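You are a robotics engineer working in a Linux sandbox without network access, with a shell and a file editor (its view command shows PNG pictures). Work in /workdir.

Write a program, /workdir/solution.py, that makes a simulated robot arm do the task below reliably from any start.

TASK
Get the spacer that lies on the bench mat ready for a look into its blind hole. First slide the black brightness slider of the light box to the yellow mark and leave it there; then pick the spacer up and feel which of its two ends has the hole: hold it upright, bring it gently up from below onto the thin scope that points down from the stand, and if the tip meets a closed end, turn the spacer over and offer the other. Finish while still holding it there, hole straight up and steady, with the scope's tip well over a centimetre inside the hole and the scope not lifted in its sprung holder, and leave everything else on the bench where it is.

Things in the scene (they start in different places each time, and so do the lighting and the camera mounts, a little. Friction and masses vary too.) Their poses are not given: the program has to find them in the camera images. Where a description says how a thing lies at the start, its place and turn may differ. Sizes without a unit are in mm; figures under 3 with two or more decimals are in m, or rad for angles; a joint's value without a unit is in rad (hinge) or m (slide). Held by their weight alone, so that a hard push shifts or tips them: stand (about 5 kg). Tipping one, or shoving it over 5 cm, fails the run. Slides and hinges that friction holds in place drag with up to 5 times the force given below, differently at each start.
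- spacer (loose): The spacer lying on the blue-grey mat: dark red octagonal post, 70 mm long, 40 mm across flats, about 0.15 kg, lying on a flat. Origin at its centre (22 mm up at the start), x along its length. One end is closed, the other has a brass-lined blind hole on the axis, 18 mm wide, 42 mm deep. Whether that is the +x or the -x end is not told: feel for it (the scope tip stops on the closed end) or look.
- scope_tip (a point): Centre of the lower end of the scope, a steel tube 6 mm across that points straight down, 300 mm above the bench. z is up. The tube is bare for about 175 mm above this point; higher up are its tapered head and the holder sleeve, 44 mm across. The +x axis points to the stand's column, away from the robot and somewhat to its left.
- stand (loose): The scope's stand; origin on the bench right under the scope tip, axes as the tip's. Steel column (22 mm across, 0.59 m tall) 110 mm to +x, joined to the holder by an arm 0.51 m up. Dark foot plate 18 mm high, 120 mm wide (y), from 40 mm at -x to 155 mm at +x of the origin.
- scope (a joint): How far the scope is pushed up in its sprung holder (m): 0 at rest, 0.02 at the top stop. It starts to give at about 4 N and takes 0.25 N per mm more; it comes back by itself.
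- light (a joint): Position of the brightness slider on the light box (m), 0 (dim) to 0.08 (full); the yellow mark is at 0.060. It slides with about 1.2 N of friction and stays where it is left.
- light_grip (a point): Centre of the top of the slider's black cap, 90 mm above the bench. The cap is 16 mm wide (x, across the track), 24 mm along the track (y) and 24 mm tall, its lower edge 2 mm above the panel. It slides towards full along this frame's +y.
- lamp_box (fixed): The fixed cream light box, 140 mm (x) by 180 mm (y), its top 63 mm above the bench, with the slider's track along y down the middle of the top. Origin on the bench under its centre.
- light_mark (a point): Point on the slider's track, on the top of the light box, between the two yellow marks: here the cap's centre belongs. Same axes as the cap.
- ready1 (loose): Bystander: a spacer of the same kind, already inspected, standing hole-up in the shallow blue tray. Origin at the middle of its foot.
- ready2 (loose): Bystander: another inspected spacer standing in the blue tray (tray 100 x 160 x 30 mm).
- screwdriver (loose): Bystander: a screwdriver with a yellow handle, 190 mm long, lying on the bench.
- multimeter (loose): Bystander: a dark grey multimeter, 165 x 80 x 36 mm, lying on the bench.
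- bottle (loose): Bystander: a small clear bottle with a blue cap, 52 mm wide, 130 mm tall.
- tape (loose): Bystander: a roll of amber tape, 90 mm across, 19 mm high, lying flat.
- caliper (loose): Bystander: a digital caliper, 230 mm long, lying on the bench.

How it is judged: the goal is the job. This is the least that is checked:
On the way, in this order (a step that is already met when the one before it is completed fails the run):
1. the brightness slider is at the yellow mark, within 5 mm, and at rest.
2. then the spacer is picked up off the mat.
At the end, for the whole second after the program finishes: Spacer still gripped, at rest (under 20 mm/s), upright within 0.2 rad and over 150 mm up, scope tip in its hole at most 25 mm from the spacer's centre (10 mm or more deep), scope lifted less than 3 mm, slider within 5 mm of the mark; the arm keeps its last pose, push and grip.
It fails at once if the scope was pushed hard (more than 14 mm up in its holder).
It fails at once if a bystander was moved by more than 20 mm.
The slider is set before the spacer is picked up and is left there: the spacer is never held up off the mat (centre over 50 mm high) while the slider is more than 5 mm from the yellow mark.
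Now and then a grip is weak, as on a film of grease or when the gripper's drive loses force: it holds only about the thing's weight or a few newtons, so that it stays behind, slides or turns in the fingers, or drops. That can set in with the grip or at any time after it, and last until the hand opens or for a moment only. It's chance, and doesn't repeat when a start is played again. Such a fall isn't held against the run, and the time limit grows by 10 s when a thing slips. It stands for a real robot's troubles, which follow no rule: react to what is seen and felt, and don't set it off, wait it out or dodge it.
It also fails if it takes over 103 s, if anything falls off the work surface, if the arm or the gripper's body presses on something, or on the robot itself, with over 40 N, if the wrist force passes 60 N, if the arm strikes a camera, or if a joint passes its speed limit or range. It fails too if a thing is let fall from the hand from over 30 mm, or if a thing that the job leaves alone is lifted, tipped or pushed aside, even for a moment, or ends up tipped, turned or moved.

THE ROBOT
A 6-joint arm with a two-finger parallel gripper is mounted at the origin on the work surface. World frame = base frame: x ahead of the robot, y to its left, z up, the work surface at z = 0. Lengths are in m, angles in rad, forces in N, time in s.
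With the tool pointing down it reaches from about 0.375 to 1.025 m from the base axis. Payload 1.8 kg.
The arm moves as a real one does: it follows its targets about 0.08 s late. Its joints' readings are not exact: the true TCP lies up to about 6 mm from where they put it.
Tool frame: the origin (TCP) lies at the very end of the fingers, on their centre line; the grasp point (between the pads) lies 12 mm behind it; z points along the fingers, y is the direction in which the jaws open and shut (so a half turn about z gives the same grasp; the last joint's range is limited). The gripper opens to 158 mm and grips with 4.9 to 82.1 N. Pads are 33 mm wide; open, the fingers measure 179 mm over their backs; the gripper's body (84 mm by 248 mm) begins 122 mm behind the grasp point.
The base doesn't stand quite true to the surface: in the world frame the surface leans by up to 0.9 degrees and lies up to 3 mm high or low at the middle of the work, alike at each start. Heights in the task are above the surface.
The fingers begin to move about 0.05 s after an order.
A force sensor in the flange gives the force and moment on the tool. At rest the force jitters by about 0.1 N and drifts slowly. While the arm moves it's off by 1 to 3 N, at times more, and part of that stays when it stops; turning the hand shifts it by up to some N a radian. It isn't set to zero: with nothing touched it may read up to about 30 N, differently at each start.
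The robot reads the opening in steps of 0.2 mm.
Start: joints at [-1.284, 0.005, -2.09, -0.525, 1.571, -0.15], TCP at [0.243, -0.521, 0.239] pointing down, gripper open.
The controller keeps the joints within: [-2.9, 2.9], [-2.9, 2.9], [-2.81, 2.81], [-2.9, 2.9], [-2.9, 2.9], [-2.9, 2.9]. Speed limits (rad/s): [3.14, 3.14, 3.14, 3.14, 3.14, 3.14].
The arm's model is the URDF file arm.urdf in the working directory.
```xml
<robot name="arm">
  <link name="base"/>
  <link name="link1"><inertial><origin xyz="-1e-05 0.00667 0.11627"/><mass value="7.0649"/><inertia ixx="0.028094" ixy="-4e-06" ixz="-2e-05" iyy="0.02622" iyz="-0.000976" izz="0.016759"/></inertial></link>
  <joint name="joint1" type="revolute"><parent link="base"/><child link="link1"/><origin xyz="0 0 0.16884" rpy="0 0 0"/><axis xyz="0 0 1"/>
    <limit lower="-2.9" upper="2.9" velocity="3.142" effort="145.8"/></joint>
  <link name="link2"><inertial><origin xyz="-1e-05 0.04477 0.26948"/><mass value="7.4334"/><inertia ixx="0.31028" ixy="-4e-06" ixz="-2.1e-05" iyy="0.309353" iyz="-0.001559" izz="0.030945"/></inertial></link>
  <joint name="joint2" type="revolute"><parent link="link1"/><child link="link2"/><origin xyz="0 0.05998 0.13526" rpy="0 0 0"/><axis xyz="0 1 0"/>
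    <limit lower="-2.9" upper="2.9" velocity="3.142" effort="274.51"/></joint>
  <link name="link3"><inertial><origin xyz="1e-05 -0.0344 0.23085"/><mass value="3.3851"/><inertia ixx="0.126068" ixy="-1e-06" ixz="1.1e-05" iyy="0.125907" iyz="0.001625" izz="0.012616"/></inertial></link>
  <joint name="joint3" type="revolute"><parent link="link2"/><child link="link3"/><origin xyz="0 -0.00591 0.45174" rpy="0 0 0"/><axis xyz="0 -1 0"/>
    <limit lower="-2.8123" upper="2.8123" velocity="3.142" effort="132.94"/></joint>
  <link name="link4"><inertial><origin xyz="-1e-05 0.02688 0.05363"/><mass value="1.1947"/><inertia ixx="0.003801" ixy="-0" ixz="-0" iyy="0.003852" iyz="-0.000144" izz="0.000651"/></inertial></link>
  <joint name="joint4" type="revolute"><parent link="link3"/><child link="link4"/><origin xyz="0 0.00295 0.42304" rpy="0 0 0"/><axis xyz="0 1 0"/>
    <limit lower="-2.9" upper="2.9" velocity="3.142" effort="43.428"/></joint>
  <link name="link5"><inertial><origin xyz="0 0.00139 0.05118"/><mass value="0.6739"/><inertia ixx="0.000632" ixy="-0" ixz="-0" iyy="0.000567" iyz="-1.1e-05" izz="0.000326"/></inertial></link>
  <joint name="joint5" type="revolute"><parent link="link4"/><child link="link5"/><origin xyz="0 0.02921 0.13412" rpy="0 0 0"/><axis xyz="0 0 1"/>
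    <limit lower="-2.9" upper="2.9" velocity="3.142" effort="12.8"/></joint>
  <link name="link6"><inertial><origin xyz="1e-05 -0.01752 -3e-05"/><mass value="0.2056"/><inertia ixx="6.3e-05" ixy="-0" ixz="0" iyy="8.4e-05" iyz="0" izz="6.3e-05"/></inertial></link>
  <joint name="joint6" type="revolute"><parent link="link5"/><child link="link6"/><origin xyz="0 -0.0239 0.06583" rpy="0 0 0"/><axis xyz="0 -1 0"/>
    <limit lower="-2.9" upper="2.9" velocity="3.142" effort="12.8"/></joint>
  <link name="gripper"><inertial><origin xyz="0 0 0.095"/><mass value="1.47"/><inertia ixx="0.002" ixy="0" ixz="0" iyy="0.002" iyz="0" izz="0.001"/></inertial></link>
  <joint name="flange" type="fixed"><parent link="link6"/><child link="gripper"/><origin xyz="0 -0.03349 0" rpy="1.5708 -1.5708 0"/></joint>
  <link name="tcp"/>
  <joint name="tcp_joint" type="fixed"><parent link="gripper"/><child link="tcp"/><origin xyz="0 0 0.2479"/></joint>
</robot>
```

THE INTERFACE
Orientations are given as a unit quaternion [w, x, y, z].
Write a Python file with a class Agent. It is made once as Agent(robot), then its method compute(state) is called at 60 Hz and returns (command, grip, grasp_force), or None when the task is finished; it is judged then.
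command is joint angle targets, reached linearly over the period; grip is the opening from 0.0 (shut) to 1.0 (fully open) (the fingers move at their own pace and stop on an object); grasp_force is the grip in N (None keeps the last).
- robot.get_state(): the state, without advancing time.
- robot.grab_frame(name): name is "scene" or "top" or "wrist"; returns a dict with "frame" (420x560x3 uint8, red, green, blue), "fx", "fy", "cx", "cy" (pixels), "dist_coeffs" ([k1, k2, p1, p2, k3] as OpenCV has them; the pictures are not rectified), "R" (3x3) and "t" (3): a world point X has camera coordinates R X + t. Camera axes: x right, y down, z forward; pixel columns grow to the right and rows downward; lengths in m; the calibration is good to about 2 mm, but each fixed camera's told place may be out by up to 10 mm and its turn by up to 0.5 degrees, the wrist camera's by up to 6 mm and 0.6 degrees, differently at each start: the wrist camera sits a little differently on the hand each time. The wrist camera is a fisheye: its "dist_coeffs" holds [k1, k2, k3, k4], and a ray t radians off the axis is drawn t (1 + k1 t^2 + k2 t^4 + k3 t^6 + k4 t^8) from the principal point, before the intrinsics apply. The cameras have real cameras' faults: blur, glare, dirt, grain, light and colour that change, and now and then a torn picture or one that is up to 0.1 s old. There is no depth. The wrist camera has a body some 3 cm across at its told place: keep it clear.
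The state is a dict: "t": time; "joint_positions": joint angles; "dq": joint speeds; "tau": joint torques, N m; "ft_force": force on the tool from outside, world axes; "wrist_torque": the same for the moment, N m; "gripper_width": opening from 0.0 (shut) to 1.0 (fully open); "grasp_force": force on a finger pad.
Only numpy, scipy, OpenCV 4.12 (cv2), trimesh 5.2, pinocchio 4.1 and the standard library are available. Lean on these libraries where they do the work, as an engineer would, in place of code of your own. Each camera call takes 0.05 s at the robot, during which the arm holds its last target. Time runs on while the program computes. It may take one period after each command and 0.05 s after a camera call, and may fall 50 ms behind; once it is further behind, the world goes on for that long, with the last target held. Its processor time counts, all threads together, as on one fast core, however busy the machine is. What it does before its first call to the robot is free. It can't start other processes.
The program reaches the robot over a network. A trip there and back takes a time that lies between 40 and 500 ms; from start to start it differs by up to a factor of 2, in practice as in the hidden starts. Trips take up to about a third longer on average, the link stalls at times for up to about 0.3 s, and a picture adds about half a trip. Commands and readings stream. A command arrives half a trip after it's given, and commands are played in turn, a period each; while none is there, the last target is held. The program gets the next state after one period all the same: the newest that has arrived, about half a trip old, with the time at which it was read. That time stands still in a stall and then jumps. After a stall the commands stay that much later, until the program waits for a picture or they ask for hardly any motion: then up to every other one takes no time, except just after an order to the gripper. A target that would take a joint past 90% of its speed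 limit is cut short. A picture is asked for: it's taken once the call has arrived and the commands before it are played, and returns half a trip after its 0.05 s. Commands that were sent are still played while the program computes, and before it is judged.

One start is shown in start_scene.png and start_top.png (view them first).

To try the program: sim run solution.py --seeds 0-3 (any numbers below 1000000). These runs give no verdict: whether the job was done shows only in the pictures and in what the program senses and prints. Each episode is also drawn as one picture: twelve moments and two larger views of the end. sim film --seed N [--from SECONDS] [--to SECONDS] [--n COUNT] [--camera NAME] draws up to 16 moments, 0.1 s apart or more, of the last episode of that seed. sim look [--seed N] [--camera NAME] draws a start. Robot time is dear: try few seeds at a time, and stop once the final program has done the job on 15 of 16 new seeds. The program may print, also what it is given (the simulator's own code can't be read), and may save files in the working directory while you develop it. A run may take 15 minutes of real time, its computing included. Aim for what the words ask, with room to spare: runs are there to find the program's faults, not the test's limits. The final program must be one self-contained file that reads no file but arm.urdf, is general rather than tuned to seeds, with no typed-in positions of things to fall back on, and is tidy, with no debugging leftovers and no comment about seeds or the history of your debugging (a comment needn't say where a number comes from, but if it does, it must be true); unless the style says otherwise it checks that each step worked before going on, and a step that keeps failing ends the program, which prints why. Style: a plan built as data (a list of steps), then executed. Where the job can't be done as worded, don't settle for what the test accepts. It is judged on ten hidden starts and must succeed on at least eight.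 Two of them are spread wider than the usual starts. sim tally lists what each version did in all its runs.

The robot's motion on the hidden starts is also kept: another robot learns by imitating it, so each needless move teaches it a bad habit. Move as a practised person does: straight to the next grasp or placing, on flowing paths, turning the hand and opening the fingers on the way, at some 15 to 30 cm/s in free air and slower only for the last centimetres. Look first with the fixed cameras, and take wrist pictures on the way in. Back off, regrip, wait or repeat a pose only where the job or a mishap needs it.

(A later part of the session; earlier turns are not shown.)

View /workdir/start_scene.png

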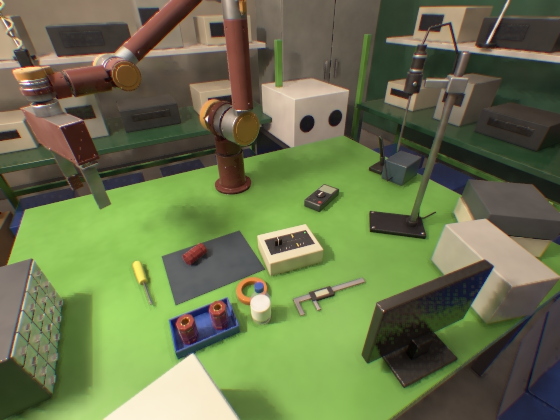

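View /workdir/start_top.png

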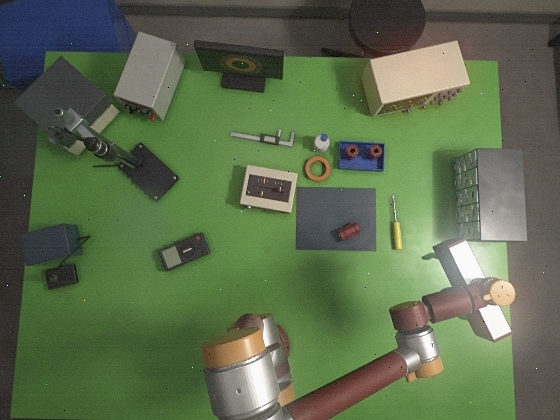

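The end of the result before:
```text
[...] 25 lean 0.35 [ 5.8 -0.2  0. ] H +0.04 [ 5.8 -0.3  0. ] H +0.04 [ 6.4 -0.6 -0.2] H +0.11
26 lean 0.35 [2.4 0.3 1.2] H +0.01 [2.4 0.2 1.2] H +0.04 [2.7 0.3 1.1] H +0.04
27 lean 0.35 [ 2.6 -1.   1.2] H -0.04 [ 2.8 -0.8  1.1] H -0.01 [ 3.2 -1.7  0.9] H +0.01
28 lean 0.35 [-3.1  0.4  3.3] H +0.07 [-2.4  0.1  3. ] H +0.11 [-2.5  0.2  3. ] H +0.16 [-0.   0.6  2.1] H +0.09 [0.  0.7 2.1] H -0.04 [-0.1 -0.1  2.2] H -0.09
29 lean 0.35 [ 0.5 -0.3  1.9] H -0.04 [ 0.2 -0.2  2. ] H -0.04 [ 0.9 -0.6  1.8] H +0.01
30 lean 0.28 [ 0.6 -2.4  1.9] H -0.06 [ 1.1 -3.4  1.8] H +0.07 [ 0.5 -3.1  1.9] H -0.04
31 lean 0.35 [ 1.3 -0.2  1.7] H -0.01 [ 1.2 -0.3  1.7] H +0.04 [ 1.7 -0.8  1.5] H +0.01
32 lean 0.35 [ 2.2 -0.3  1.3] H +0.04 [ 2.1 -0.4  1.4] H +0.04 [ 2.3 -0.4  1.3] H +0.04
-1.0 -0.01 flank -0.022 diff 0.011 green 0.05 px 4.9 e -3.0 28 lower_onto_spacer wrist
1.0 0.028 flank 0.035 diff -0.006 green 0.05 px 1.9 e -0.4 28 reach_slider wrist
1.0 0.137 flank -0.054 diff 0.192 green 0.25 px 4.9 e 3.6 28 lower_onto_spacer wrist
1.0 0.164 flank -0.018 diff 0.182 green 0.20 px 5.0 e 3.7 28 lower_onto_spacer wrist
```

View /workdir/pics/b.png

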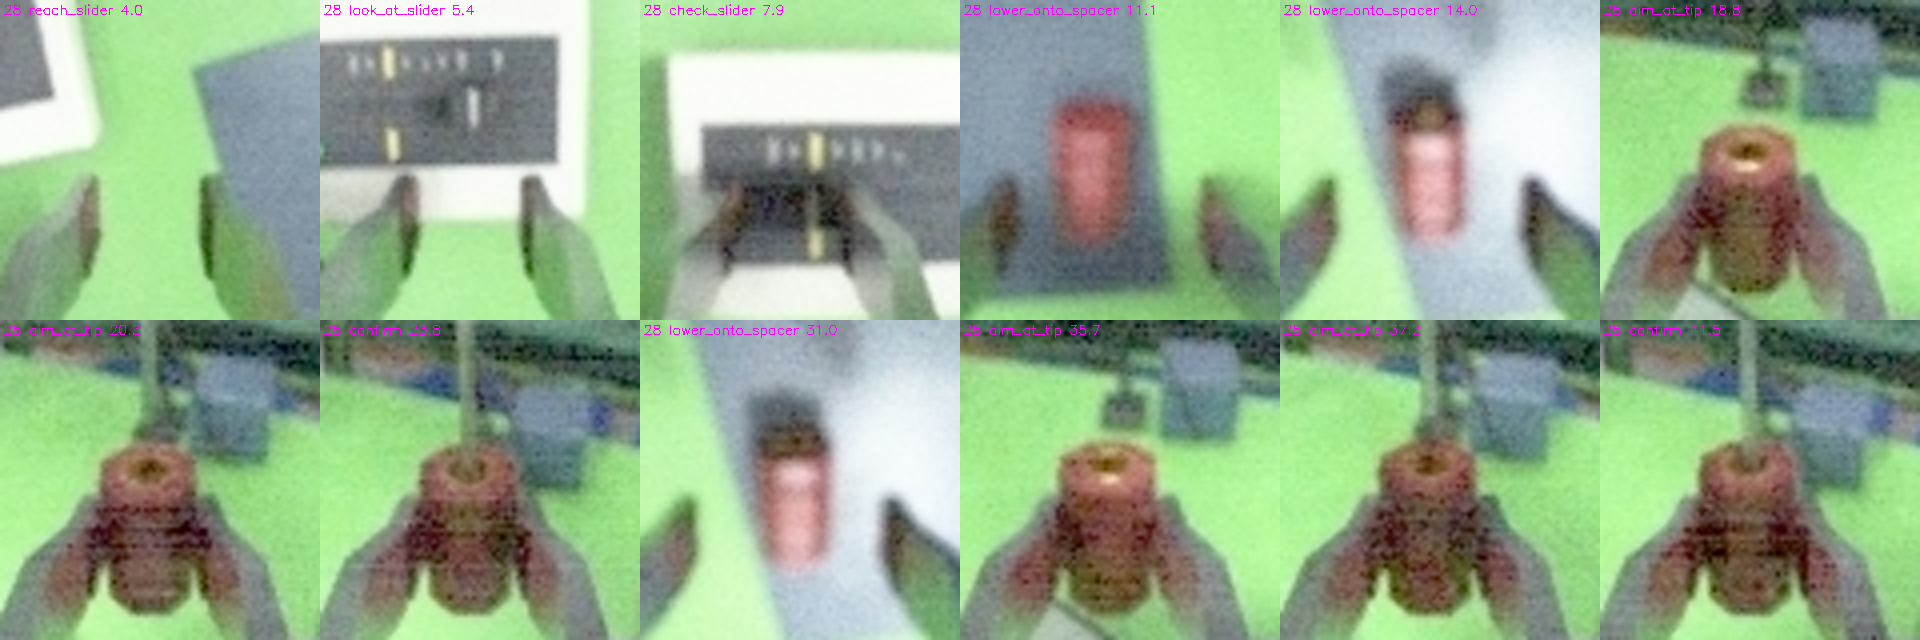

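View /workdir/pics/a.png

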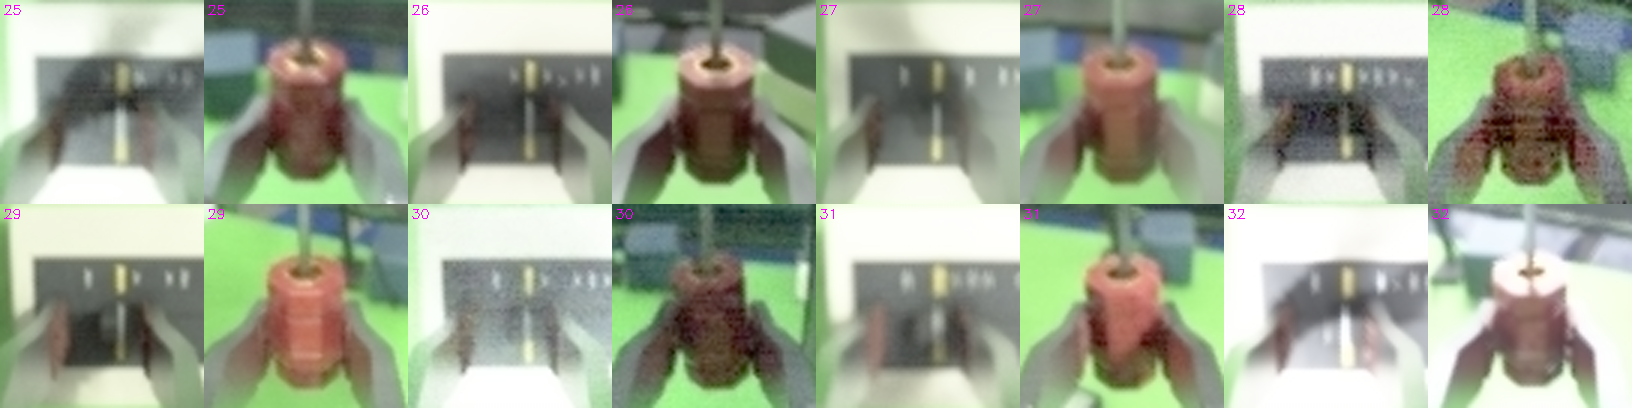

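```bash
cd /workdir && wc -l solution.py && sed -n 1,480p solution.py
```

```bash
cd /workdir && sed -n 481,1000p solution.py
```

```text
1272 solution.py
"""Set the light box's slider, then hold the spacer on the scope, hole up.

The job is the list PLAN at the end of this file; Agent executes it. A step that finds
something wrong raises a Setback, and REMEDIES says which steps put it right.

The hand frame is the tool frame moved to the grasp point; the wrist camera sits on its
+x side. A spacer's frame has x along its length, towards the end taken to have the hole.
"""
from collections import Counter, deque, namedtuple
from copy import copy

import cv2
import numpy as np
import pinocchio as pin
from scipy.ndimage import gaussian_filter1d, maximum_filter
from scipy.optimize import least_squares
from scipy.signal import convolve

DT = 1 / 60
UP = np.array([0.0, 0.0, 1.0])

# Robot
FINGER_REACH = 0.012                     # fingertips beyond the grasp point
FULL_OPENING = 0.158
JOINT_LIMIT = np.array([2.88, 2.88, 2.775, 2.88, 2.88, 2.88])
JOINT_SPEED = np.array([1.3, 1.3, 1.5, 1.7, 1.7, 2.1])
FAST, MEDIUM, SLOW, FEEL = 0.28, 0.15, 0.06, 0.022
GRIP_FORCE = 50.0
TWISTS = (0, -0.1, 0.1, -0.2, 0.2, -0.29, 0.29)  # jaws askew to the spacer, where joint 6 runs out of range
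CAP_OPENING = 0.044                      # the fingers straddle the slider's cap and one pushes it
FIRM, GIVE = 1.65, 0.0036                # pad force from which the arm yields, and how far per newton more

# Things
BOX_TOP, CAP_TOP = 0.063, 0.090
CAP_PLAY = (CAP_OPENING - 0.024) / 2      # between the cap and each finger
MARK_Y = 0.020                           # the yellow marks, from the box's centre
HALF_LENGTH, HALF_WIDTH, HOLE_RADIUS, LYING_HEIGHT = 0.035, 0.020, 0.009, 0.022
FOOT_TOP, FOOT_CENTRE, COLUMN_X, TIP_HEIGHT = 0.018, 0.0575, 0.110, 0.300

# Offering the spacer
GAP = 0.022                              # spacer's top below the tip while aiming
DEPTH = 0.027                            # tip inside the hole at the end
BASELINE = 0.085                         # between the two pictures of the scope
TOUCH = 2.5                              # force that counts as contact
LEAD = 0.008                             # most that a feeling move runs ahead of the readings
SEARCH = (0, 0.006, -0.006, 0, 0.012, -0.012)   # aims along the line of sight, in turn, while the rim is met


class Setback(Exception):
    """A step did not work; `kind` selects the remedy."""

    def __init__(self, kind, why):
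        super().__init__(why)
        self.kind = kind


# ---------------------------------------------------------------- geometry

def wrap(angle):
    return (angle + np.pi) % (2 * np.pi) - np.pi


def heading(yaw):
    return np.array([np.cos(yaw), np.sin(yaw), 0.0])


def azimuth(v):
    return np.arctan2(v[1], v[0])


def pose(p, yaw=0.0, pitch=0.0):
    return pin.SE3(pin.rpy.rpyToMatrix(0.0, pitch, yaw), np.array(p, float))


def apply(T, points):
    return np.asarray(points) @ T.rotation.T + T.translation


def hand_pose(p, yaw, tilt=0.0):
    """Jaws level, camera side towards `yaw`, fingers swung that way by `tilt` from straight down."""
    return pin.SE3(pin.rpy.rpyToMatrix(np.pi, -tilt, yaw), np.array(p, float))


def grid(xs, ys, z):
    x, y = np.meshgrid(xs, ys, indexing="ij")
    return np.stack([x, y, np.zeros_like(x) + z], -1)


def corners(xs, ys, zs):
    return np.array([(x, y, z) for x in xs for y in ys for z in zs], float)


FINGER_SPHERES = np.c_[corners((0,), (-0.04, 0.04), (0, -0.04, -0.08)), np.full(6, 0.018)]
BODY_SPHERES = np.c_[corners((0,), np.linspace(-0.095, 0.095, 5), (-0.155, -0.205)), np.full(10, 0.042)]
HAND_SPHERES = np.r_[FINGER_SPHERES, BODY_SPHERES, [(0.0725, 0.005, -0.217, 0.025)]]


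class Arm:
    """Kinematics of the hand frame."""

    def __init__(self):
        self.model = pin.buildModelFromUrdf("arm.urdf")
        tcp = self.model.frames[self.model.getFrameId("tcp")]
        self.frame = self.model.addFrame(pin.Frame(
            "hand", tcp.parentJoint, tcp.placement * pose([0, 0, -FINGER_REACH]), pin.FrameType.OP_FRAME))
        self.data = self.model.createData()

    def fk(self, q):
        pin.forwardKinematics(self.model, self.data, q)
        return pin.updateFramePlacement(self.model, self.data, self.frame).copy()

    def ik(self, goal, q):
        for _ in range(60):
            now = self.fk(q)
            error = np.r_[goal.translation - now.translation, pin.log3(goal.rotation @ now.rotation.T)]
            if error @ error < 1e-10:
                return q
            J = pin.computeFrameJacobian(self.model, self.data, q, self.frame, pin.LOCAL_WORLD_ALIGNED)
            step = np.linalg.solve(J.T @ J + 1e-6 * np.eye(6), J.T @ error)
            q = q + step * min(1.0, 0.3 / np.abs(step).max())
        raise Setback("reach", "a pose is out of the arm's reach")

    def spheres(self, q):
        """Centres and radii of spheres that cover the hand, then the arm from the wrist to the shoulder."""
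        hand = self.fk(q)
        joints = [self.data.oMi[i] for i in range(6, 1, -1)]
        chain = [joints[0].translation, joints[1].translation, joints[2].translation,
                 apply(joints[3], [0, -0.034, 0.423]), apply(joints[3], [0, -0.034, 0]),
                 apply(joints[4], [0, 0.045, 0.452]), apply(joints[4], [0, 0.045, 0])]
        counts, radii = (2, 3, 2, 9, 2, 9), (0.045, 0.045, 0.05, 0.045, 0.075, 0.07)
        links = [np.linspace(a, b, n) for a, b, n in zip(chain, chain[1:], counts)]
        return np.concatenate([apply(hand, HAND_SPHERES[:, :3]), *links]), np.r_[HAND_SPHERES[:, 3], np.repeat(radii, counts)]

    def downward(self, p, yaw, tilt=0.0):
        """Joints for a hand pointing roughly down."""
        base = azimuth(p) - 0.18
        q = self.ik(hand_pose(p, yaw, tilt), np.array([base, 0.3, -2.3, -1.0, np.pi / 2, wrap(base - yaw)]))
        q[5] = wrap(q[5])
        return q

    def offering(self, top, held, dip):
        """Joints that hold the spacer upright with the middle of its upper end at `top`.

        The hand points leftwards across the arm, camera uppermost, and link 4 slopes down
        by `dip`, or by more where joint 5 would otherwise come near its limit.
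        """
        pitch = pitch_to_hold(held)
        dip = np.arccos(min(np.cos(dip), np.sin(pitch) / np.sin(0.32)))
        bend = np.arcsin(min(np.sin(pitch) / np.cos(dip), 0.95))
        across = np.pi / 2 + np.arctan(np.tan(bend) * np.sin(dip))
        q = np.array([azimuth(top) - 0.6, 0.1, -2.2, dip - 0.7, np.pi - bend, -np.pi / 2 - dip])
        for _ in range(12):
            hand = hand_pose(top, q[0] + across, np.pi / 2 - pitch)
            hand.translation = top - hand.rotation @ apply(held, [HALF_LENGTH, 0, 0])
            q = self.ik(hand, q)
        return q

    def between(self, row):
        """Joints for a row (joints, position): the turn that the joints give, at the position."""
        q = self.ik(pin.SE3(self.fk(row[:6]).rotation, row[6:]), row[:6])
        return np.r_[q[:5], np.clip(q[5], -JOINT_LIMIT[5], JOINT_LIMIT[5])]

    def row(self, q):
        return np.r_[q, self.fk(q).translation]

    def path(self, q, legs):
        """Joint targets, one a period, along straight legs (goal joints, speed) with rounded corners."""
        rows = [self.row(q)]
        for goal, speed in legs:
            end = self.row(goal)
            change = end - rows[-1]
            duration = max(np.linalg.norm(change[6:]) / speed, np.max(np.abs(change[:6]) / JOINT_SPEED))
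            rows += list(np.linspace(rows[-1], end, int(duration / DT) + 2)[1:])
        window = np.hanning(29)[1:-1, None]
        padded = np.pad(rows, ((len(window) - 1,) * 2, (0, 0)), "edge")
        return np.array([self.between(row) for row in convolve(padded, window / window.sum(), "valid")])


def pitch_to_hold(held):
    """How far below level the hand points when the spacer in it stands upright."""
    axis = held.rotation[:, 0]
    return np.arctan2(-axis[2], axis[0])


def along(path, place):
    """The joint target at a fractional index of a path."""
    i = min(int(place), len(path) - 2)
    return path[i] + min(place - i, 1.0) * (path[i + 1] - path[i])


def clearance(centres, radii, stand, box):
    """The least gap between the robot's spheres and the stand, the light box and the bench."""
    x, y, z = apply(stand.inverse(), centres).T
    rods = ((0, TIP_HEIGHT, 0.475, 0.003), (0, 0.5, 0.72, 0.03), (COLUMN_X, 0, 0.59, 0.015), (0.055, 0.5, 0.52, 0.03))
    to_stand = [np.sqrt((x - at) ** 2 + y ** 2 + (z - np.clip(z, low, high)) ** 2) - r - radii for at, low, high, r in rods]
    bulk = slice(len(FINGER_SPHERES), None)
    outside = np.abs(apply(box.inverse(), centres[bulk])) - [0.07, 0.09, CAP_TOP]
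    to_box = np.linalg.norm(np.clip(outside, 0, None), axis=1) - radii[bulk]
    return min(np.min(to_stand), to_box.min(), np.min(z[bulk] - radii[bulk]) - 0.036)


# ---------------------------------------------------------------- pictures

class View:
    """A calibrated picture. Wrist pictures also know the hand's pose and what the hand hides."""

    def __init__(self, frame):
        self.image = frame["frame"].astype(np.float32)
        self.camera = pin.SE3(np.array(frame["R"], float), np.array(frame["t"], float))
        self.focal = np.array([frame["fx"], frame["fy"]])
        self.centre = np.array([frame["cx"], frame["cy"]])
        self.radial = frame["dist_coeffs"][:2]
        self.fisheye = len(frame["dist_coeffs"]) == 4
        self.free = np.ones(self.image.shape[:2], np.float32)
        self.hand = None

    @property
    def eye(self):
        return self.camera.inverse().translation

    def project(self, points):
        c = apply(self.camera, points)
        r = np.hypot(c[..., 0], c[..., 1]) + 1e-12
        t = np.arctan2(r, c[..., 2]) if self.fisheye else r / c[..., 2]
        scale = t * (1 + self.radial[0] * t ** 2 + self.radial[1] * t ** 4) / r
        return c[..., :2] * scale[..., None] * self.focal + self.centre

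    def sample(self, points, image=None):
        """The picture, or an image made from it, at a list or a grid of world points."""
        image = self.image if image is None else image
        uv = self.project(points).astype(np.float32)
        values = cv2.remap(image, uv.reshape(len(uv), -1, 2), None, cv2.INTER_LINEAR, borderMode=cv2.BORDER_REPLICATE)
        return values.reshape(uv.shape[:-1] + image.shape[2:])

    def hide(self, points):
        hull = cv2.convexHull(np.rint(self.project(points)).astype(np.int32))
        cv2.fillConvexPoly(self.free, hull, 0.0)

    def hide_spheres(self, centres, radii):
        distances = np.linalg.norm(centres - self.eye, axis=1)
        for uv, size in zip(self.project(centres), self.focal[0] * (radii + 0.015) / distances):
            cv2.circle(self.free, tuple(np.rint(uv).astype(int)), int(size), 0.0, -1)

    def shows(self, points):
        """The share of the points that the robot does not hide."""
        return self.sample(points, self.free).mean()

    def mount_on(self, hand, correction, opening):
        self.hand, self.camera = hand, correction * self.camera
        self.free = np.ones_like(self.free)
        for side in (-1, 1):
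            ys = side * (opening / 2 + np.array([-0.002, 0.013]))
            self.hide(apply(hand, np.r_[corners((-0.019, 0.019), ys, (0.013,)), corners((-0.023, 0.023), ys, (-0.06, -0.13))]))
        front = self.project(apply(hand, [(0.0245, y, -0.139) for y in np.linspace(-0.12, 0.12, 13)]))
        cv2.fillPoly(self.free, [np.r_[front, [(560, 420), (0, 420)]].astype(np.int32)], 0.0)

    def moved_to(self, hand, opening):
        """The geometry this wrist view would have with the hand somewhere else."""
        other = copy(self)
        other.mount_on(hand, self.camera * self.hand * hand.inverse() * self.camera.inverse(), opening)
        return other


def brightness(image):
    return image.mean(-1)


def redness(image):
    """High on the spacer's red, low on grey, green, yellow and orange."""
    r, g, b = np.moveaxis(image, -1, 0)
    return (r - np.maximum(g, b) - 0.5 * np.abs(g - b)) / (brightness(image) + 30)


def greenness(image):
    r, g, b = np.moveaxis(image, -1, 0)
    return (g - (r + b) / 2) / (brightness(image) + 10)


def blueness(image):
    return (image[..., 2] - image[..., 1]) / (brightness(image) + 30)


# ---------------------------------------------------------------- outline fitting

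def edge(a, b, side, count):
    """Samples of an edge: each is its middle, its end and a point just to the given side."""
    a, b = np.array(a, float), np.array(b, float)
    middles = a + (np.arange(count)[:, None] + 0.5) / count * (b - a)
    return np.stack([middles, middles + (b - a) / (2 * count), middles + 1e-3 * np.array(side)], 1)


def find_edges(view, image, samples, reach):
    """Look across each sample for the strongest edge: (pixels, normals, weights).

    A one-channel image has to rise towards the sample's side; in a colour image any change counts.
    """
    uv = view.project(samples)
    along = uv[:, 1] - uv[:, 0]
    normal = along[:, ::-1] * [1, -1] / (np.linalg.norm(along, axis=1, keepdims=True) + 1e-9)
    normal *= np.sign(np.sum(normal * (uv[:, 2] - uv[:, 0]), 1))[:, None]
    offsets = np.arange(-reach - 1, reach + 1.01, 0.25)
    across = uv[:, :1] + offsets[:, None] * normal[:, None]
    profile = sum(cv2.remap(image, (across + k * along[:, None]).astype(np.float32), None, cv2.INTER_CUBIC)
                  for k in (-0.67, 0, 0.67))
    slope, offsets = profile[:, 6:] - profile[:, :-6], offsets[3:-3]
    if image.ndim == 3:
        slope = np.linalg.norm(slope, axis=-1)
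    best, height = slope.argmax(1), slope.max(1)
    crest = np.clip(slope - 0.75 * height[:, None], 0, None) * (np.abs(offsets - offsets[best, None]) < 1.6)
    shift = (crest * offsets).sum(1) / (crest.sum(1) + 1e-9)
    height = np.clip(height, 0, None) * (best > 0) * (best < len(offsets) - 1)
    return uv[:, 0] + shift[:, None] * normal, normal, np.clip(height / (0.5 * np.percentile(height, 70) + 1e-6), 0, 1)


def fit_outline(view, image, outline, prior, sigma, reaches):
    """The pose near `prior` that lays the outline on the image's edges, and the share that then fits.

    `sigma` is the prior's uncertainty: three shifts and three turns in the thing's own frame.
    """
    def moved(x):
        return prior * pin.SE3(pin.exp3(x[3:] * sigma[3:]), x[:3] * sigma[:3])

    def misfit(x):
        return np.sum((view.project(apply(moved(x), outline[:, 0])) - pixels) * normals, 1)

    def residuals(x):
        e = misfit(x) / (0.25 * reach)
        return np.r_[weights * np.sign(e) * np.sqrt(np.log1p(e * e)) * 0.3 * reach, x]

    x = np.zeros(6)
    for reach in reaches:
        samples = apply(moved(x), outline)
        pixels, normals, weights = find_edges(view, image, samples, reach)
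        seen = view.sample(samples[:, 0], view.free) > 0.99
        weights = weights * seen
        x = least_squares(residuals, x, method="lm", xtol=1e-3, ftol=1e-3).x
    return moved(x), np.sum(weights * (np.abs(misfit(x)) < 0.8)) / max(seen.sum(), 0.3 * len(seen))


def hand_outline():
    """The gripper's body and open pads, as measured in wrist pictures."""
    x, y, front, back, pad = 0.0245, 0.1196, -0.1425, -0.236, 0.016
    edges = [edge((x, -0.108, front), (x, 0.108, front), UP, 32)]
    for s in (-1, 1):
        jaw = s * FULL_OPENING / 2
        edges += [edge((x, s * y, front - 0.008), (x, s * y, back + 0.008), (0, s, 0), 14),
                  edge((x, s * 0.115, back), (x, s * 0.06, back), -UP, 8),
                  edge((-pad, jaw, -0.040), (-pad, jaw, 0.004), (-1, 0, 0), 6),
                  edge((-0.014, jaw, 0.0074), (0.014, jaw, 0.0074), UP, 8),
                  edge((-0.014, jaw, -0.0402), (0.014, jaw, -0.0402), -UP, 8)]
    return np.concatenate(edges)


def box_outline():
    """The light box's top, its dark panel and the two marks, each edge with its brighter side."""
    edges = []
    for s in (-1, 1):
        for x, y, z, out in ((0.036, 0.075, 0.064, 1), (0.070, 0.090, BOX_TOP, -1)):
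            edges += [edge((s * x, -0.95 * y, z), (s * x, 0.95 * y, z), (s * out, 0, 0), 20 if out > 0 else 10),
                      edge((-0.9 * x, s * y, z), (0.9 * x, s * y, z), (0, s * out, 0), 14 if out > 0 else 10)]
    return np.concatenate(edges)


OCTAGON = np.array([(0, np.cos(a), np.sin(a)) for a in np.pi / 8 + np.arange(8) * np.pi / 4]) * HALF_WIDTH / np.cos(np.pi / 8)
SPACER_CORNERS = np.r_[OCTAGON + [HALF_LENGTH, 0, 0], OCTAGON - [HALF_LENGTH, 0, 0]]
RIM = np.concatenate([np.linspace(a, b, 7)[1:-1] for a, b in zip(OCTAGON, np.roll(OCTAGON, 1, 0))])
NEAR_RIM, FAR_RIM = RIM[RIM[:, 2] < -0.01], RIM[RIM[:, 2] > 0.01]      # as the wrist camera sees a held spacer
SLIDES = np.arange(-0.026, 0.026, 0.0005)[:, None] * [1, 0, 0]


def circle(radius, x=0.0, count=16):
    """Points round a spacer's axis."""
    turns = np.arange(count) * 2 * np.pi / count
    return np.stack([np.full(count, x), radius * np.cos(turns), radius * np.sin(turns)], 1)


def spacer_outline(view, spacer):
    uv = view.project(apply(spacer, SPACER_CORNERS)).astype(np.float32)
    ring = cv2.convexHull(uv, returnPoints=False).ravel()
    return np.concatenate([
        edge(SPACER_CORNERS[i], SPACER_CORNERS[j], -(SPACER_CORNERS[i] + SPACER_CORNERS[j]) / HALF_LENGTH,
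             max(1, int(np.linalg.norm(uv[i] - uv[j]) / 2)))
        for i, j in zip(ring, np.roll(ring, 1))])


def calibrate_wrist(view, hand):
    """The correction to the wrist camera's told pose that shows the open hand where it is."""
    prior = pin.SE3(hand.rotation, view.eye)
    outline = apply(prior.inverse() * hand, hand_outline())
    sigma = np.array([0.003] * 3 + [0.005] * 3)
    fits = [fit_outline(view, view.image, outline, prior, sigma, reaches)
            for reaches in ((10, 5, 2.5, 1.5), (16, 10, 5, 2.5, 1.5))]
    fitted, share = max(fits, key=lambda fit: fit[1])
    return view.camera * fitted * prior.inverse() * view.camera.inverse(), share


# ---------------------------------------------------------------- finding things on the bench

CELL = 0.005
BENCH_X, BENCH_Y = np.arange(0.15, 0.95, CELL), np.arange(-0.6, 0.7, CELL)
YAWS = np.radians(np.arange(-90, 90, 7.5))


def ring_kernels(inner, outer, core=(-1.0, -1.0)):
    """For each yaw: the mean of a rectangle (less its core) minus the mean of a frame round it."""
    reach = np.ceil(np.hypot(*outer) / CELL)
    cells = np.arange(-reach, reach + 1) * CELL
    kernels = []
    for yaw in YAWS:
        local = np.abs(grid(cells, cells, 0.0) @ pose(UP, yaw).rotation)[..., :2]
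        a, b, c = (np.clip((np.array(half) - local) / CELL + 0.5, 0, 1).prod(-1) for half in (core, inner, outer))
        kernels.append(((b - a) / (b - a).sum() - (c - b) / (c - b).sum()).astype(np.float32))
    return kernels


PANEL_KERNELS = ring_kernels((0.036, 0.075), (0.070, 0.090))
FOOT_KERNELS = ring_kernels((0.0975, 0.060), (0.1175, 0.080), core=(0.0775, 0.040))
SPACER_KERNELS = ring_kernels((HALF_LENGTH, HALF_WIDTH), (0.050, 0.035))


def bench_map(view, z, image=None):
    return cv2.GaussianBlur(view.sample(grid(BENCH_X, BENCH_Y, z), image), (0, 0), 0.6)


def match(image, kernels):
    return np.array([cv2.filter2D(image, -1, kernel) for kernel in kernels])


def loosely(scores):
    """Allow for the disagreement between two fixed cameras."""
    return maximum_filter(scores, (1, 5, 5))


def distance_from(p):
    return np.hypot(BENCH_X[:, None] - p[0], BENCH_Y - p[1])


def best_match(scores, z, least, what):
    k, i, j = np.unravel_index(scores.argmax(), scores.shape)
    if scores[k, i, j] < least:
        raise Setback("unseen", f"the {what} is not seen on the bench")
    return pose([BENCH_X[i], BENCH_Y[j], z], YAWS[k])


def find_box(top, scene):
    a, b = (match(-np.log(bench_map(v, BOX_TOP).min(-1) + 20), PANEL_KERNELS) for v in (top, scene))
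    return best_match(a + loosely(b), 0.0, 0.4, "light box")


def blue_patches(top):
    return cv2.blur(np.clip(blueness(bench_map(top, LYING_HEIGHT)) - 0.12, 0, 0.2), (21, 21))


def spacer_scores(view, z):
    red = np.clip(redness(bench_map(view, z)), 0, 0.3) * bench_map(view, z, view.free)
    return match(red, SPACER_KERNELS)


def find_spacer(top, scene):
    """The lying spacer, and a map of where the bench has other red things."""
    a, b = (spacer_scores(v, LYING_HEIGHT) for v in (top, scene))
    blue = blue_patches(top)
    spacer = best_match(a + 0.5 * loosely(b.max(0)[None]) - 4 * blue, LYING_HEIGHT, 0.12, "spacer")
    others = ((a.max(0) > 0.08) | (blue > 0.03)) & (distance_from(spacer.translation) > 0.06)
    return spacer, maximum_filter(others, 7)


def support_height(points, stand, box):
    """The height of what lies under the points: the bench, the stand's foot or the light box."""
    on_foot = np.all(np.abs(apply(stand.inverse(), points)[..., :2] - [FOOT_CENTRE, 0]) < [0.0975, 0.06], -1)
    on_box = np.all(np.abs(apply(box.inverse(), points)[..., :2]) < [0.07, 0.09], -1)
    return FOOT_TOP * on_foot + BOX_TOP * on_box


def find_fallen(views, others, stand, box):
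    """The spacer wherever it has come to rest, lying or standing."""
    floor = support_height(grid(BENCH_X, BENCH_Y, 0.0), stand, box)
    scores = [spacer_scores(v, floor + LYING_HEIGHT).max(0) for v in views]
    shown = [bench_map(v, floor + LYING_HEIGHT, v.free) for v in views]
    agreed = sum(0.5 * (s + maximum_filter(s, 5)) for s in scores) / (sum(shown) + 0.4)
```

```text
    p = best_match((agreed * ~others)[None], 0.0, 0.06, "spacer").translation
    p[2] = support_height(p, stand, box)
    ways = [(LYING_HEIGHT, yaw, 0.0) for yaw in YAWS[::2]] + [(HALF_LENGTH, 0.0, -np.pi / 2)]
    shifts = corners(*[np.linspace(-0.021, 0.021, 7)] * 2, (0,))
    candidates = [pose(p + shift + height * UP, yaw, pitch) for height, yaw, pitch in ways for shift in shifts]
    fits = [silhouette_scores(v, candidates).reshape(len(ways), -1) for v in views
            if v.shows(apply(pose(p + LYING_HEIGHT * UP), SPACER_CORNERS)) > 0.5]
    if not fits:
        raise Setback("unseen", "the arm hides the spacer")
    way = np.argmax(sum(fit.max(1) for fit in fits))
    return candidates[way * len(shifts) + np.argmax(sum(fit[way] for fit in fits))]


def find_stand(top, scene, box, spacer):
    """The stand, from its foot plate: a rectangle that is not green, with green all round."""
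    a, b = (match(-np.clip(greenness(bench_map(v, FOOT_TOP)) / 0.2, 0, 1), FOOT_KERNELS) for v in (top, scene))
    scores = a + 0.5 * loosely(b) - 10 * blue_patches(top)
    scores[:, (distance_from(box.translation) < 0.12) | (distance_from(spacer.translation) < 0.28)] = 0
    return best_match(scores, 0.0, 0.4, "stand") * pose([-FOOT_CENTRE, 0, 0])


# ---------------------------------------------------------------- close looks

def fit_box(view, prior, slack):
    sigma = np.array([slack, slack, 0.004, 0.004, 0.004, 6 * slack])
    reaches = (12, 7, 4, 2, 1.5) if slack > 0.005 else (4, 2, 1.5)
    return fit_outline(view, np.ascontiguousarray(view.image[..., 0]), box_outline(), prior, sigma, reaches)


def find_stripe(view, box, xs, z, ys):
    """Where along the track a bright stripe lies across it: (y, contrast)."""
    fine = np.arange(ys[0] - 0.008, ys[1] + 0.008, 0.00025)
    points = apply(box, grid(np.array(xs), fine, z))
    profile = gaussian_filter1d(view.sample(points)[..., :2].mean(-1), 3, axis=1)
    ridge = np.minimum(profile[:, 24:-24] - profile[:, :-48], profile[:, 24:-24] - profile[:, 48:])
    seen = view.sample(points[:, 24:-24], view.free) > 0.5
    ridge = np.median(ridge * seen, 0)
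    best = ridge.argmax()
    near = slice(max(best - 12, 0), best + 13)
    level = profile.mean(0)
    crest = np.clip((level[24:-24] - (level[:-48] + level[48:]) / 2)[near] - 0.5 * ridge[best], 1e-6, None)
    return np.average(fine[24:-24][near], weights=crest), ridge[best]


def find_cap(view, box, ys=(-0.044, 0.044)):
    return find_stripe(view, box, np.linspace(-0.006, 0.006, 7), CAP_TOP, ys)


def find_mark(view, box):
    return find_stripe(view, box, np.linspace(0.017, 0.031, 7), 0.064, (MARK_Y - 0.004, MARK_Y + 0.004))


def silhouette_scores(view, candidates):
    """For each candidate pose, how well its silhouette covers what is red and nothing else."""
    centre = np.mean([c.translation for c in candidates], 0)
    half = int(0.09 * view.focal[0] / np.linalg.norm(centre - view.eye)) + 4
    origin = np.rint(view.project(centre)) - half
    crop = (2 * half, 2 * half), tuple(origin + half - 0.5)
    red = redness(cv2.GaussianBlur(cv2.getRectSubPix(view.image, *crop), (0, 0), 0.8))
    free = cv2.getRectSubPix(view.free, *crop)
    level = max(0.4 * np.percentile(red * free, 99), 0.03)
    gain = cv2.resize(np.clip(red / level - 0.6, -0.6, 1) * free, None, fx=2, fy=2)
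    outlines = view.project(np.array([apply(c, SPACER_CORNERS) for c in candidates])) - origin
    scores = []
    for outline in np.rint((2 * outlines + 0.5) * 8).astype(np.int32):
        mask = cv2.fillConvexPoly(np.zeros(gain.shape, np.uint8), cv2.convexHull(outline), 1, shift=3)
        scores.append(cv2.mean(gain, mask)[0] * cv2.countNonZero(mask))
    return np.array(scores) / half ** 2


def is_standing(spacer):
    return abs(spacer.rotation[2, 0]) > 0.7


def locate_spacer(view, guess):
    """A resting spacer's pose from one picture, given a guess good to some 25 mm; None if it is not there."""
    standing = is_standing(guess)
    for span, count, turns in ((0.028, 9, (0,)), (0.006, 3, (0,) if standing else np.linspace(-0.48, 0.48, 9))):
        shifts = corners(*[np.linspace(-span, span, count)] * 2, (0,))
        candidates = [pin.SE3(pose(UP, a).rotation @ guess.rotation, guess.translation + d) for d in shifts for a in turns]
        guess = candidates[silhouette_scores(view, candidates).argmax()]
    red = np.maximum(redness(cv2.GaussianBlur(view.image, (0, 0), 0.7)), -0.15)
    sigma = np.array([1e-5, 0.005, 0.005, 1e-5, 1e-5, 1e-5])
    if not standing:
        # The end that faces the camera may be lost in shade, so the other one fixes the place lengthwise.
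        away = np.array([-end_in_view(view, guess)[0], 0, 0])
        rim = apply(guess, SLIDES[:, None] + FAR_RIM + HALF_LENGTH * away)
        step = 0.004 * guess.rotation @ away
        guess = guess * pose(SLIDES[(view.sample(rim - step, red) - view.sample(rim + step, red)).mean(1).argmax()])
        sigma = np.array([0.0002, 0.005, 1e-5, 1e-5, 1e-5, 0.1])
    chroma = view.image[..., 0] - view.image[..., 1]
    spacer, _ = fit_outline(view, chroma, spacer_outline(view, guess), guess, sigma, (4, 2.5, 1.5))
    body, around = (np.median(view.sample(points, red)) for points in body_and_surround(spacer))
    return spacer if body > max(around + 0.04, 0.01) else None


def body_and_surround(spacer):
    body = np.concatenate([circle(0.012, x) for x in np.linspace(-0.02, 0.02, 5)])
    return apply(spacer, body), spacer.translation + circle(0.06)[:, [1, 2, 0]] - HALF_WIDTH * UP


def end_in_view(view, spacer):
    """Which end faces the camera (+1 or -1), and how many pixels high a brass bush in it would look."""
    eye = apply(spacer.inverse(), view.eye)
    end = np.sign(eye[0])
    shown = view.shows(apply(spacer, circle(0.018, end * HALF_LENGTH))) > 0.9 and view.shows(apply(spacer, SPACER_CORNERS)) > 0.7
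    return end, shown * 0.024 * (abs(eye[0]) - HALF_LENGTH) * view.focal[0] / (eye @ eye)


def hole_evidence(view, spacer):
    """How strongly the picture says that the hole is in the +x end (negative: in the -x end).

    Blur and shade only mix the colours of the spacer and its background; brass lies off their plane.
    An end counts as closed only if it looks red or dark, not when dirt or glare veils it.
    """
    end, pixels = end_in_view(view, spacer)
    if pixels < 1.7:
        return 0.0
    body, around = (np.median(view.sample(points), 0) for points in body_and_surround(spacer))
    bush = view.sample(apply(spacer, np.concatenate([circle(r, end * HALF_LENGTH) for r in (0.004, 0.008)]))).mean(0)
    sideways = np.cross([1, 0, 0], apply(spacer.inverse(), view.eye))
    flanks = np.outer([-0.019, -0.016, 0.016, 0.019], sideways / np.linalg.norm(sideways)) + [end * HALF_LENGTH, 0, 0]
    flanks = view.sample(apply(spacer, flanks)).mean(0)
    around[1] = min(around[1], around[2])
    off_plane = np.cross(around, body)
    brass, stray = (colour @ off_plane / (np.linalg.norm(off_plane) + 1e-6) / (colour.mean() + 15) for colour in (bush, flanks))
    red = (redness(bush) - redness(around)) / max(redness(body) - redness(around), 0.02)
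    unveiled = np.clip(max((red - 0.15) / 0.35, (0.9 - bush.mean() / around.mean()) / 0.3), 0, 1)
    return end * np.clip((brass - max(stray, 0) - 0.014) / 0.03, -unveiled, 1) * min(pixels - 1.3, 3.7)


def step_across(view, image, points, across):
    """The change of an image across each row of edge points, leaving out the strongest third of the row."""
    change = view.sample(points + across, image) - view.sample(points - across, image)
    return np.sort(change, 1)[:, :10].mean(1)


def hole_darkness(view, spacer, shifts):
    """For each shift of the spacer, how much darker its hole is than the brass round it."""
    core, bush = (view.sample(apply(spacer, shifts[:, None] + np.concatenate([circle(r, HALF_LENGTH) for r in radii])))
                  for radii in ((0.003, 0.006), (0.0105, 0.012)))
    darkness = 1 - brightness(core).mean(1) / np.sort(brightness(bush), 1)[:, :24].mean(1)
    return darkness * (bush[..., 0].mean(1) > 0.97 * bush[..., 1].mean(1))


def locate_held(view, spacer):
    """The pose of the upright spacer in the hand, whether a hole shows in its top, and how far it has turned.

    Its rims say how high it sits, the hole where exactly, and how open the top looks gives the turn.
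    """
    light, up = np.log(brightness(view.image) + 10), 0.0015 * spacer.rotation[:, 0]
    end = np.array([HALF_LENGTH, 0, 0])
    bottom = step_across(view, light, apply(spacer, SLIDES[:, None] + NEAR_RIM - end), -up)
    front = step_across(view, light, apply(spacer, SLIDES[:, None] + NEAR_RIM + end), up)
    back = step_across(view, redness(view.image), apply(spacer, SLIDES[:, None] + FAR_RIM + end), -2 * up)
    score = sum(np.sqrt(np.clip(cue, 0, None)) for cue in (bottom, front, back, hole_darkness(view, spacer, SLIDES)))
    spacer = spacer * pose(SLIDES[gaussian_filter1d(score, 2).argmax()])

    shifts = grid(np.linspace(-0.003, 0.003, 21), np.linspace(-0.003, 0.003, 21), 0.0).reshape(-1, 3)
    darkness = hole_darkness(view, spacer, shifts)
    if darkness.max() < 0.15:
        return spacer, False, 0.0
    spacer = spacer * pose(np.average(shifts, 0, np.clip(darkness - darkness.max() + 0.04, 0, None)))
    turns = np.linspace(-0.3, 0.4, 29)
    front = step_across(view, light, np.array([apply(spacer * pose(end, 0.0, a), NEAR_RIM) for a in turns]), up)
    return spacer, True, turns[front.argmax()] - 0.06      # the bright top looks a little too open


LEANS = np.linspace(-0.024, 0.024, 7)    # of the tube, as seen
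TUBE_MIDDLE = 0.085                      # above the tip


def edge_strength(view, points, across):
    change = np.linalg.norm(view.sample(points + across) - view.sample(points - across), axis=-1)
    return change / (change + 25)


def scope_profiles(view, tip, lateral):
    """Evidence at sideways shifts from `tip`: for the tube at each lean, and for a whole scope; also the way left."""
    sight = heading(azimuth(tip - view.eye))
    left = np.cross(UP, sight)
    shifts = lateral[:, None, None] * left

    def rod(heights, radius, lean=0.0):
        centres = tip + heights[:, None] * UP + lean * (heights[:, None] - TUBE_MIDDLE) * left + shifts
        a, b = (edge_strength(view, centres + side * radius * left, 0.001 * left) for side in (-1, 1))
        return np.sqrt(a * b).mean(1)

    def sleeve_rim(height):
        turns = np.r_[np.linspace(-1.3, -0.35, 6), np.linspace(0.35, 1.3, 6)][:, None]
        outward = np.cos(turns) * sight + np.sin(turns) * left
        strength = edge_strength(view, tip + height * UP + 0.022 * outward + shifts, 0.002 * outward)
        return np.sort(strength, 1)[:, :9].mean(1)

    tube = gaussian_filter1d([rod(np.arange(0.012, 0.165, 0.004), 0.0032, lean) for lean in LEANS], 1.5, axis=1)
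    sleeve = 0.5 * rod(np.arange(0.202, 0.228, 0.004), 0.0222) + np.max([sleeve_rim(h) for h in np.arange(0.176, 0.203, 0.002)], 0)
    whole = tube + maximum_filter(sleeve, 7)
    if abs(apply(view.hand.inverse(), tip)[1]) > 0.06:      # unlike the column and its cable, the tube ends
        whole -= 0.5 * gaussian_filter1d(rod(np.arange(-0.06, -0.015, 0.005), 0.0032), 3)
    return tube, whole, left


def locate_scope(views, guess, span):
    """The scope's tip from pictures taken side by side, and how clearly the faintest of them shows the tube."""
    lateral = np.arange(-span, span, 0.0004)
    looks = [scope_profiles(view, guess, lateral) for view in views]
    places = grid(*[np.arange(-span, span, 0.0007)] * 2, 0.0).reshape(-1, 3)
    score = -100 * np.sum(places ** 2, 1) - 20 * LEANS[:, None] ** 2
    columns = []
    for view, (_, whole, left) in zip(views, looks):
        distance = np.linalg.norm((guess - view.eye)[:2])
        shift = places @ left * distance / (distance + places @ np.cross(left, UP))
        columns.append(np.clip(np.searchsorted(lateral, shift), 5, len(lateral) - 6))
        score = score + whole[:, columns[-1]]
    lean, place = np.unravel_index(score.argmax(), score.shape)

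    rows, values, clarity = [], [], []
    for view, (tube, _, left), column in zip(views, looks, columns):
        near = slice(column[place] - 5, column[place] + 6)
        crest = np.clip(tube[lean, near] - 0.8 * tube[lean, near].max(), 1e-9, None)
        seen = np.average(lateral[near], weights=crest) * left
        normal = np.cross(UP, heading(azimuth(guess + seen - view.eye)))
        rows.append(normal[:2])
        values.append(normal @ seen)
        clarity.append(tube[lean, near].max() - np.percentile(tube[lean], 25))
    shift = np.linalg.lstsq(np.r_[rows, 0.01 * np.eye(2)], np.r_[values, 0, 0], rcond=None)[0]
    return guess + np.r_[shift, 0] - TUBE_MIDDLE * LEANS[lean] * looks[-1][2], min(clarity)


# ---------------------------------------------------------------- the robot

Grasp = namedtuple("Grasp", "high above near at end")


class Agent:
    def __init__(self, robot):
        self.robot, self.arm = robot, Arm()
        self.state = robot.get_state()
        self.forces = deque(maxlen=12)
        self.firm_at = -np.inf           # when the pads last pressed firmly
        self.q = np.array(self.state["joint_positions"])
        self.opening = self.wanted_opening = FULL_OPENING
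        self.finger_speed = 0.15
        self.via = []                    # legs that the next move begins with
        self.job = self.execute(PLAN)

    def compute(self, state):
        self.state = state
        self.forces.append(state["ft_force"])
        if state["grasp_force"] > 0.4 * GRIP_FORCE:
            self.firm_at = state["t"]
        try:
            next(self.job)
        except StopIteration:
            return None
        stride = self.finger_speed * DT
        self.opening += np.clip(self.wanted_opening - self.opening, -stride, stride)
        return self.q, self.opening / FULL_OPENING, GRIP_FORCE

    def execute(self, plan):
        pending, setbacks = deque(plan), Counter()
        while pending:
            step = pending.popleft()
            try:
                yield from step(self)
            except Setback as setback:
                print(f"{self.state['t']:.1f} s, {step.__name__}: {setback}")
                setbacks[step, setback.kind] += 1
                remedy = REMEDIES.get(setback.kind)
                if remedy is None or setbacks[step, setback.kind] >= remedy.tries:
                    print(f"Giving up in {step.__name__}: {setback}")
                    return
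                if remedy.resume is None:
                    pending.extendleft([step, *reversed(remedy.steps)])
                else:
                    pending = deque(remedy.steps + plan[plan.index(remedy.resume):])
        print("Done: the spacer is on the scope, hole up.")

    # ---- senses

    def width(self):
        return self.state["gripper_width"] * FULL_OPENING

    def position(self):
        return self.arm.fk(self.state["joint_positions"]).translation

    def lead(self):
        return np.linalg.norm(self.arm.fk(self.q).translation - self.position())

    def force(self, count=4):
        return np.mean(list(self.forces)[-count:], 0)

    def fixed_view(self, name):
        view = View(self.robot.grab_frame(name))
        view.hide_spheres(*self.arm.spheres(self.q))
        return view

    def wrist_view(self, settle=0.1):
        yield from self.wait(settle)
        view = View(self.robot.grab_frame("wrist"))
        view.mount_on(view.camera.inverse() * self.mount, self.correction, max(self.width(), self.opening))
        return view

    def check_present(self):
        if self.width() < 0.02:
            raise Setback("lost", "the spacer is not between the fingers")

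    def check_hold(self):
        """Over the mat any faltering of the grip counts; higher up the pictures show whether a flicker did harm."""
        self.check_present()
        if self.state["t"] - self.firm_at > (0.0 if self.position()[2] < 0.15 else 0.15):
            raise Setback("slipped", "the grip has gone weak")
        if not 0.037 < self.width() < 0.046:
            raise Setback("slipped", "the spacer is no longer held by its flats")

    def bump_watch(self):
        """A watch for a move that should touch nothing."""
        baseline = self.force(12)

        def watch():
            if np.linalg.norm(self.force() - baseline) > 15:
                raise Setback("lost", "the fingers ran into something")
        return watch

    # ---- motion

    def wait(self, seconds):
        for _ in range(round(seconds / DT)):
            yield

    def settle(self):
        """Wait until the readings have caught up with the commands."""
        deadline = self.state["t"] + 1.5
        while self.lead() > 0.002 and self.state["t"] < deadline:
            yield

    def start_path(self, legs):
        via, self.via = self.via, []
        path = self.arm.path(self.q, via + list(legs))
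        if np.any(np.abs(path) > JOINT_LIMIT + 0.02):
            raise Setback("reach", "a move would take a joint out of its range")
        return path

    def move(self, *legs, watch=None):
        """Follow the legs; if `watch` raises a Setback, brake along the path first."""
        path = self.start_path(legs)
        for i, self.q in enumerate(path):
            yield
            try:
                if watch:
                    watch()
            except Setback:
                for place in i + np.cumsum(np.linspace(1, 0, 15)):
                    self.q = along(path, place)
                    yield
                raise

    def feel(self, goal, watch):
        """Move slowly up or down to `goal`, never far ahead of the readings; say whether something was touched."""
        baseline = self.force(12)

        def touching(count):
            return np.linalg.norm((self.force(count) - baseline) * [0.5, 0.5, 1]) > TOUCH

        path = self.start_path([(goal, FEEL)])
        place, rate, stalled = 0.0, 1.0, 0.0
        while stalled < 2.0:
            watch()
            if touching(4):
                yield from self.wait(0.15)
                if touching(8):
                    break
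            if place >= len(path) and self.lead() < 0.002:
                return False
            rate += 0.3 * (np.clip((LEAD - self.lead()) / 0.002, 0, 1) - rate)
            stalled = stalled + DT if rate < 0.05 or place >= len(path) else 0.0
            place += rate
            self.q = along(path, place)
            yield
        return True

    def push(self, leg, direction, goal):
        """Follow the leg until the hand, which yields to its load, will rest at `goal` along `direction`."""
        path = self.start_path([leg])
        place, rate, load, waited = 0.0, 1.0, 0.0, 0.0
        while place < len(path) and waited < 0.8:
            load += 0.2 * (min(self.state["grasp_force"], 3.3) - load)
            remaining = direction @ (goal - self.arm.fk(self.q).translation) + GIVE * max(load - FIRM, 0.0)
            if remaining < 0.0002:
                if direction @ (goal - self.position()) < 0.012:
                    return
                waited += DT
            else:
                rate = min(np.sqrt(remaining / 0.012), 1.0, rate + 0.1)
                place += rate
                self.q = along(path, place)
            yield

    def set_fingers(self, opening, speed=0.15):
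        self.wanted_opening, self.finger_speed = opening, speed

    def close_fingers(self):
        """Close until the fingers have come to rest."""
        self.set_fingers(0.0, 0.12)
        start, widths = self.width(), deque(maxlen=6)
        deadline = self.state["t"] + 2.5
        while self.state["t"] < deadline:
            yield
            if not widths or self.state["t"] > widths[-1][0]:
                widths.append((self.state["t"], self.width()))
            if self.width() < start - 0.004 and len(widths) == 6 and np.ptp([w for _, w in widths]) < 0.0005:
                break
        self.opening = 0.0

    def is_clear(self, *stops):
        """Whether the straight legs through these rows keep within limits and off the fixtures."""
        poses = (self.arm.between(row) for a, b in zip(stops, stops[1:])
                 for row in np.linspace(b, a, 1 + int(np.abs(b - a) @ ([2] * 6 + [20] * 3)), endpoint=False))
        try:
            return all(np.all(np.abs(q) <= JOINT_LIMIT) and clearance(*self.arm.spheres(q), self.stand, self.box) > 0.004
                       for q in poses)
        except Setback:
            return False

    def route_to(self, goal):
        """Legs to `goal` from the end of the pending ones: straight, else by an open spot; None if none is clear."""
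        start, end = self.arm.row(self.via[-1][0] if self.via else self.q), self.arm.row(goal)
        spots = [apply(self.stand, 0.2 * heading(a) + 0.2 * UP) for a in (-2.2, -1.5, 3.0, 2.2)] + [self.home.translation + 0.2 * UP]
        detours = [[np.r_[start[:6] + share * (end - start)[:6], spot] for share in shares]
                   for shares in ((0.5,), (1,), (0,), (0, 1)) for spot in spots]
        for stops in [[]] + detours:
            if self.is_clear(start, *stops, end):
                return [(q, MEDIUM if stops else FAST) for q in [*map(self.arm.between, stops), goal]]
        return None

    def need_route_to(self, goal, what):
        route = self.route_to(goal)
        if route is None:
            raise Setback("reach", f"there is no clear way to {what}")
        return route

    # ---- the slider

    def survey(self):
        """Find everything with the fixed cameras and calibrate the wrist camera on the hand."""
        top, scene = self.fixed_view("top"), self.fixed_view("scene")
        self.wrist = View(self.robot.grab_frame("wrist"))
        hand = self.arm.fk(self.robot.get_state()["joint_positions"])
        self.mount = self.wrist.camera * hand
        self.correction, share = calibrate_wrist(self.wrist, hand)
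        if share < 0.45:
            raise Setback("unseen", "the hand is not recognised in the wrist picture")
        self.wrist.mount_on(hand, self.correction, FULL_OPENING)
        self.box = find_box(top, scene)
        self.spacer, self.other_reds = find_spacer(top, scene)
        self.stand = find_stand(top, scene, self.box, self.spacer)
        self.home, self.evidence = self.spacer, 0.0
        self.weigh_ends(scene)
        self.weigh_ends(self.wrist)
        yield

    def weigh_ends(self, view):
        """Add what a picture shows of the resting spacer's ends; return the pose seen, if any."""
        if view.shows(apply(self.spacer, SPACER_CORNERS)) < 0.7:
            return None
        seen = locate_spacer(view, self.spacer)
        if seen is not None:
            self.evidence += hole_evidence(view, seen)
        return seen

    def on_track(self, y, height, x=0.0):
        """Joints for the grasp point above the slider's track, jaws along it."""
        return self.arm.downward(apply(self.box, [x, y, height]), azimuth(self.box.rotation[:, 0]))

    def reach_slider(self):
        """Go to the slider; if the spacer's ends will not show from there, look at them on the way."""
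        above = self.on_track(-0.02, CAP_TOP + 0.05, -0.028)
        self.set_fingers(CAP_OPENING, 0.2)

        def pixels(q):
            return end_in_view(self.wrist.moved_to(self.arm.fk(q), CAP_OPENING), self.spacer)[1]

        if abs(self.evidence) < 0.9 and pixels(above) < 2.8:
            path = self.arm.path(self.q, [(above, FAST)])
            stop = max(path[len(path) // 4:-len(path) // 5:8], key=pixels)
            if pixels(stop) > max(2.0, pixels(above) + 0.5):
                yield from self.move((stop, FAST))
                self.weigh_ends((yield from self.wrist_view()))
        yield from self.move((above, FAST))

    def read_slider(self, view, slack, ys):
        """Refit the box; return where along the track the cap (None if unseen) and the mark are."""
        box, share = fit_box(view, self.box, slack)
        if share < 0.3:
            raise Setback("unseen", "the light box is not recognised in the wrist picture")
        self.box = box
        (cap, cap_contrast), (mark, mark_contrast) = find_cap(view, box, ys), find_mark(view, box)
        return cap if cap_contrast > 4 else None, mark if mark_contrast > 8 else MARK_Y

    def look_at_slider(self):
        view = yield from self.wrist_view()
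        cap, mark = self.read_slider(view, 0.012, (-0.044, 0.044))
        if cap is None:
            raise Setback("unseen", "the slider's cap is not seen")
        self.weigh_ends(view)
        self.via = [(self.on_track(cap, CAP_TOP + 0.022), MEDIUM), (self.on_track(cap, CAP_TOP), 0.08)]
        self.way = np.sign(mark - cap)
        self.aim = apply(self.box, [0, mark + self.way * CAP_PLAY, CAP_TOP])

    def slide_to_mark(self):
        beyond = self.on_track(apply(self.box.inverse(), self.aim)[1] + self.way * 0.018, CAP_TOP)
        yield from self.push((beyond, SLOW), self.way * self.box.rotation[:, 1], self.aim)

    def check_slider(self):
        view = yield from self.wrist_view(0.15)
        expected = apply(self.box.inverse(), view.hand.translation)[1] - self.way * CAP_PLAY
        cap, mark = self.read_slider(view, 0.003, (expected - 0.006, expected + 0.006))
        miss = mark - (expected if cap is None else cap)
        if abs(miss) > 0.0025:
            if miss * self.way < 0:
```

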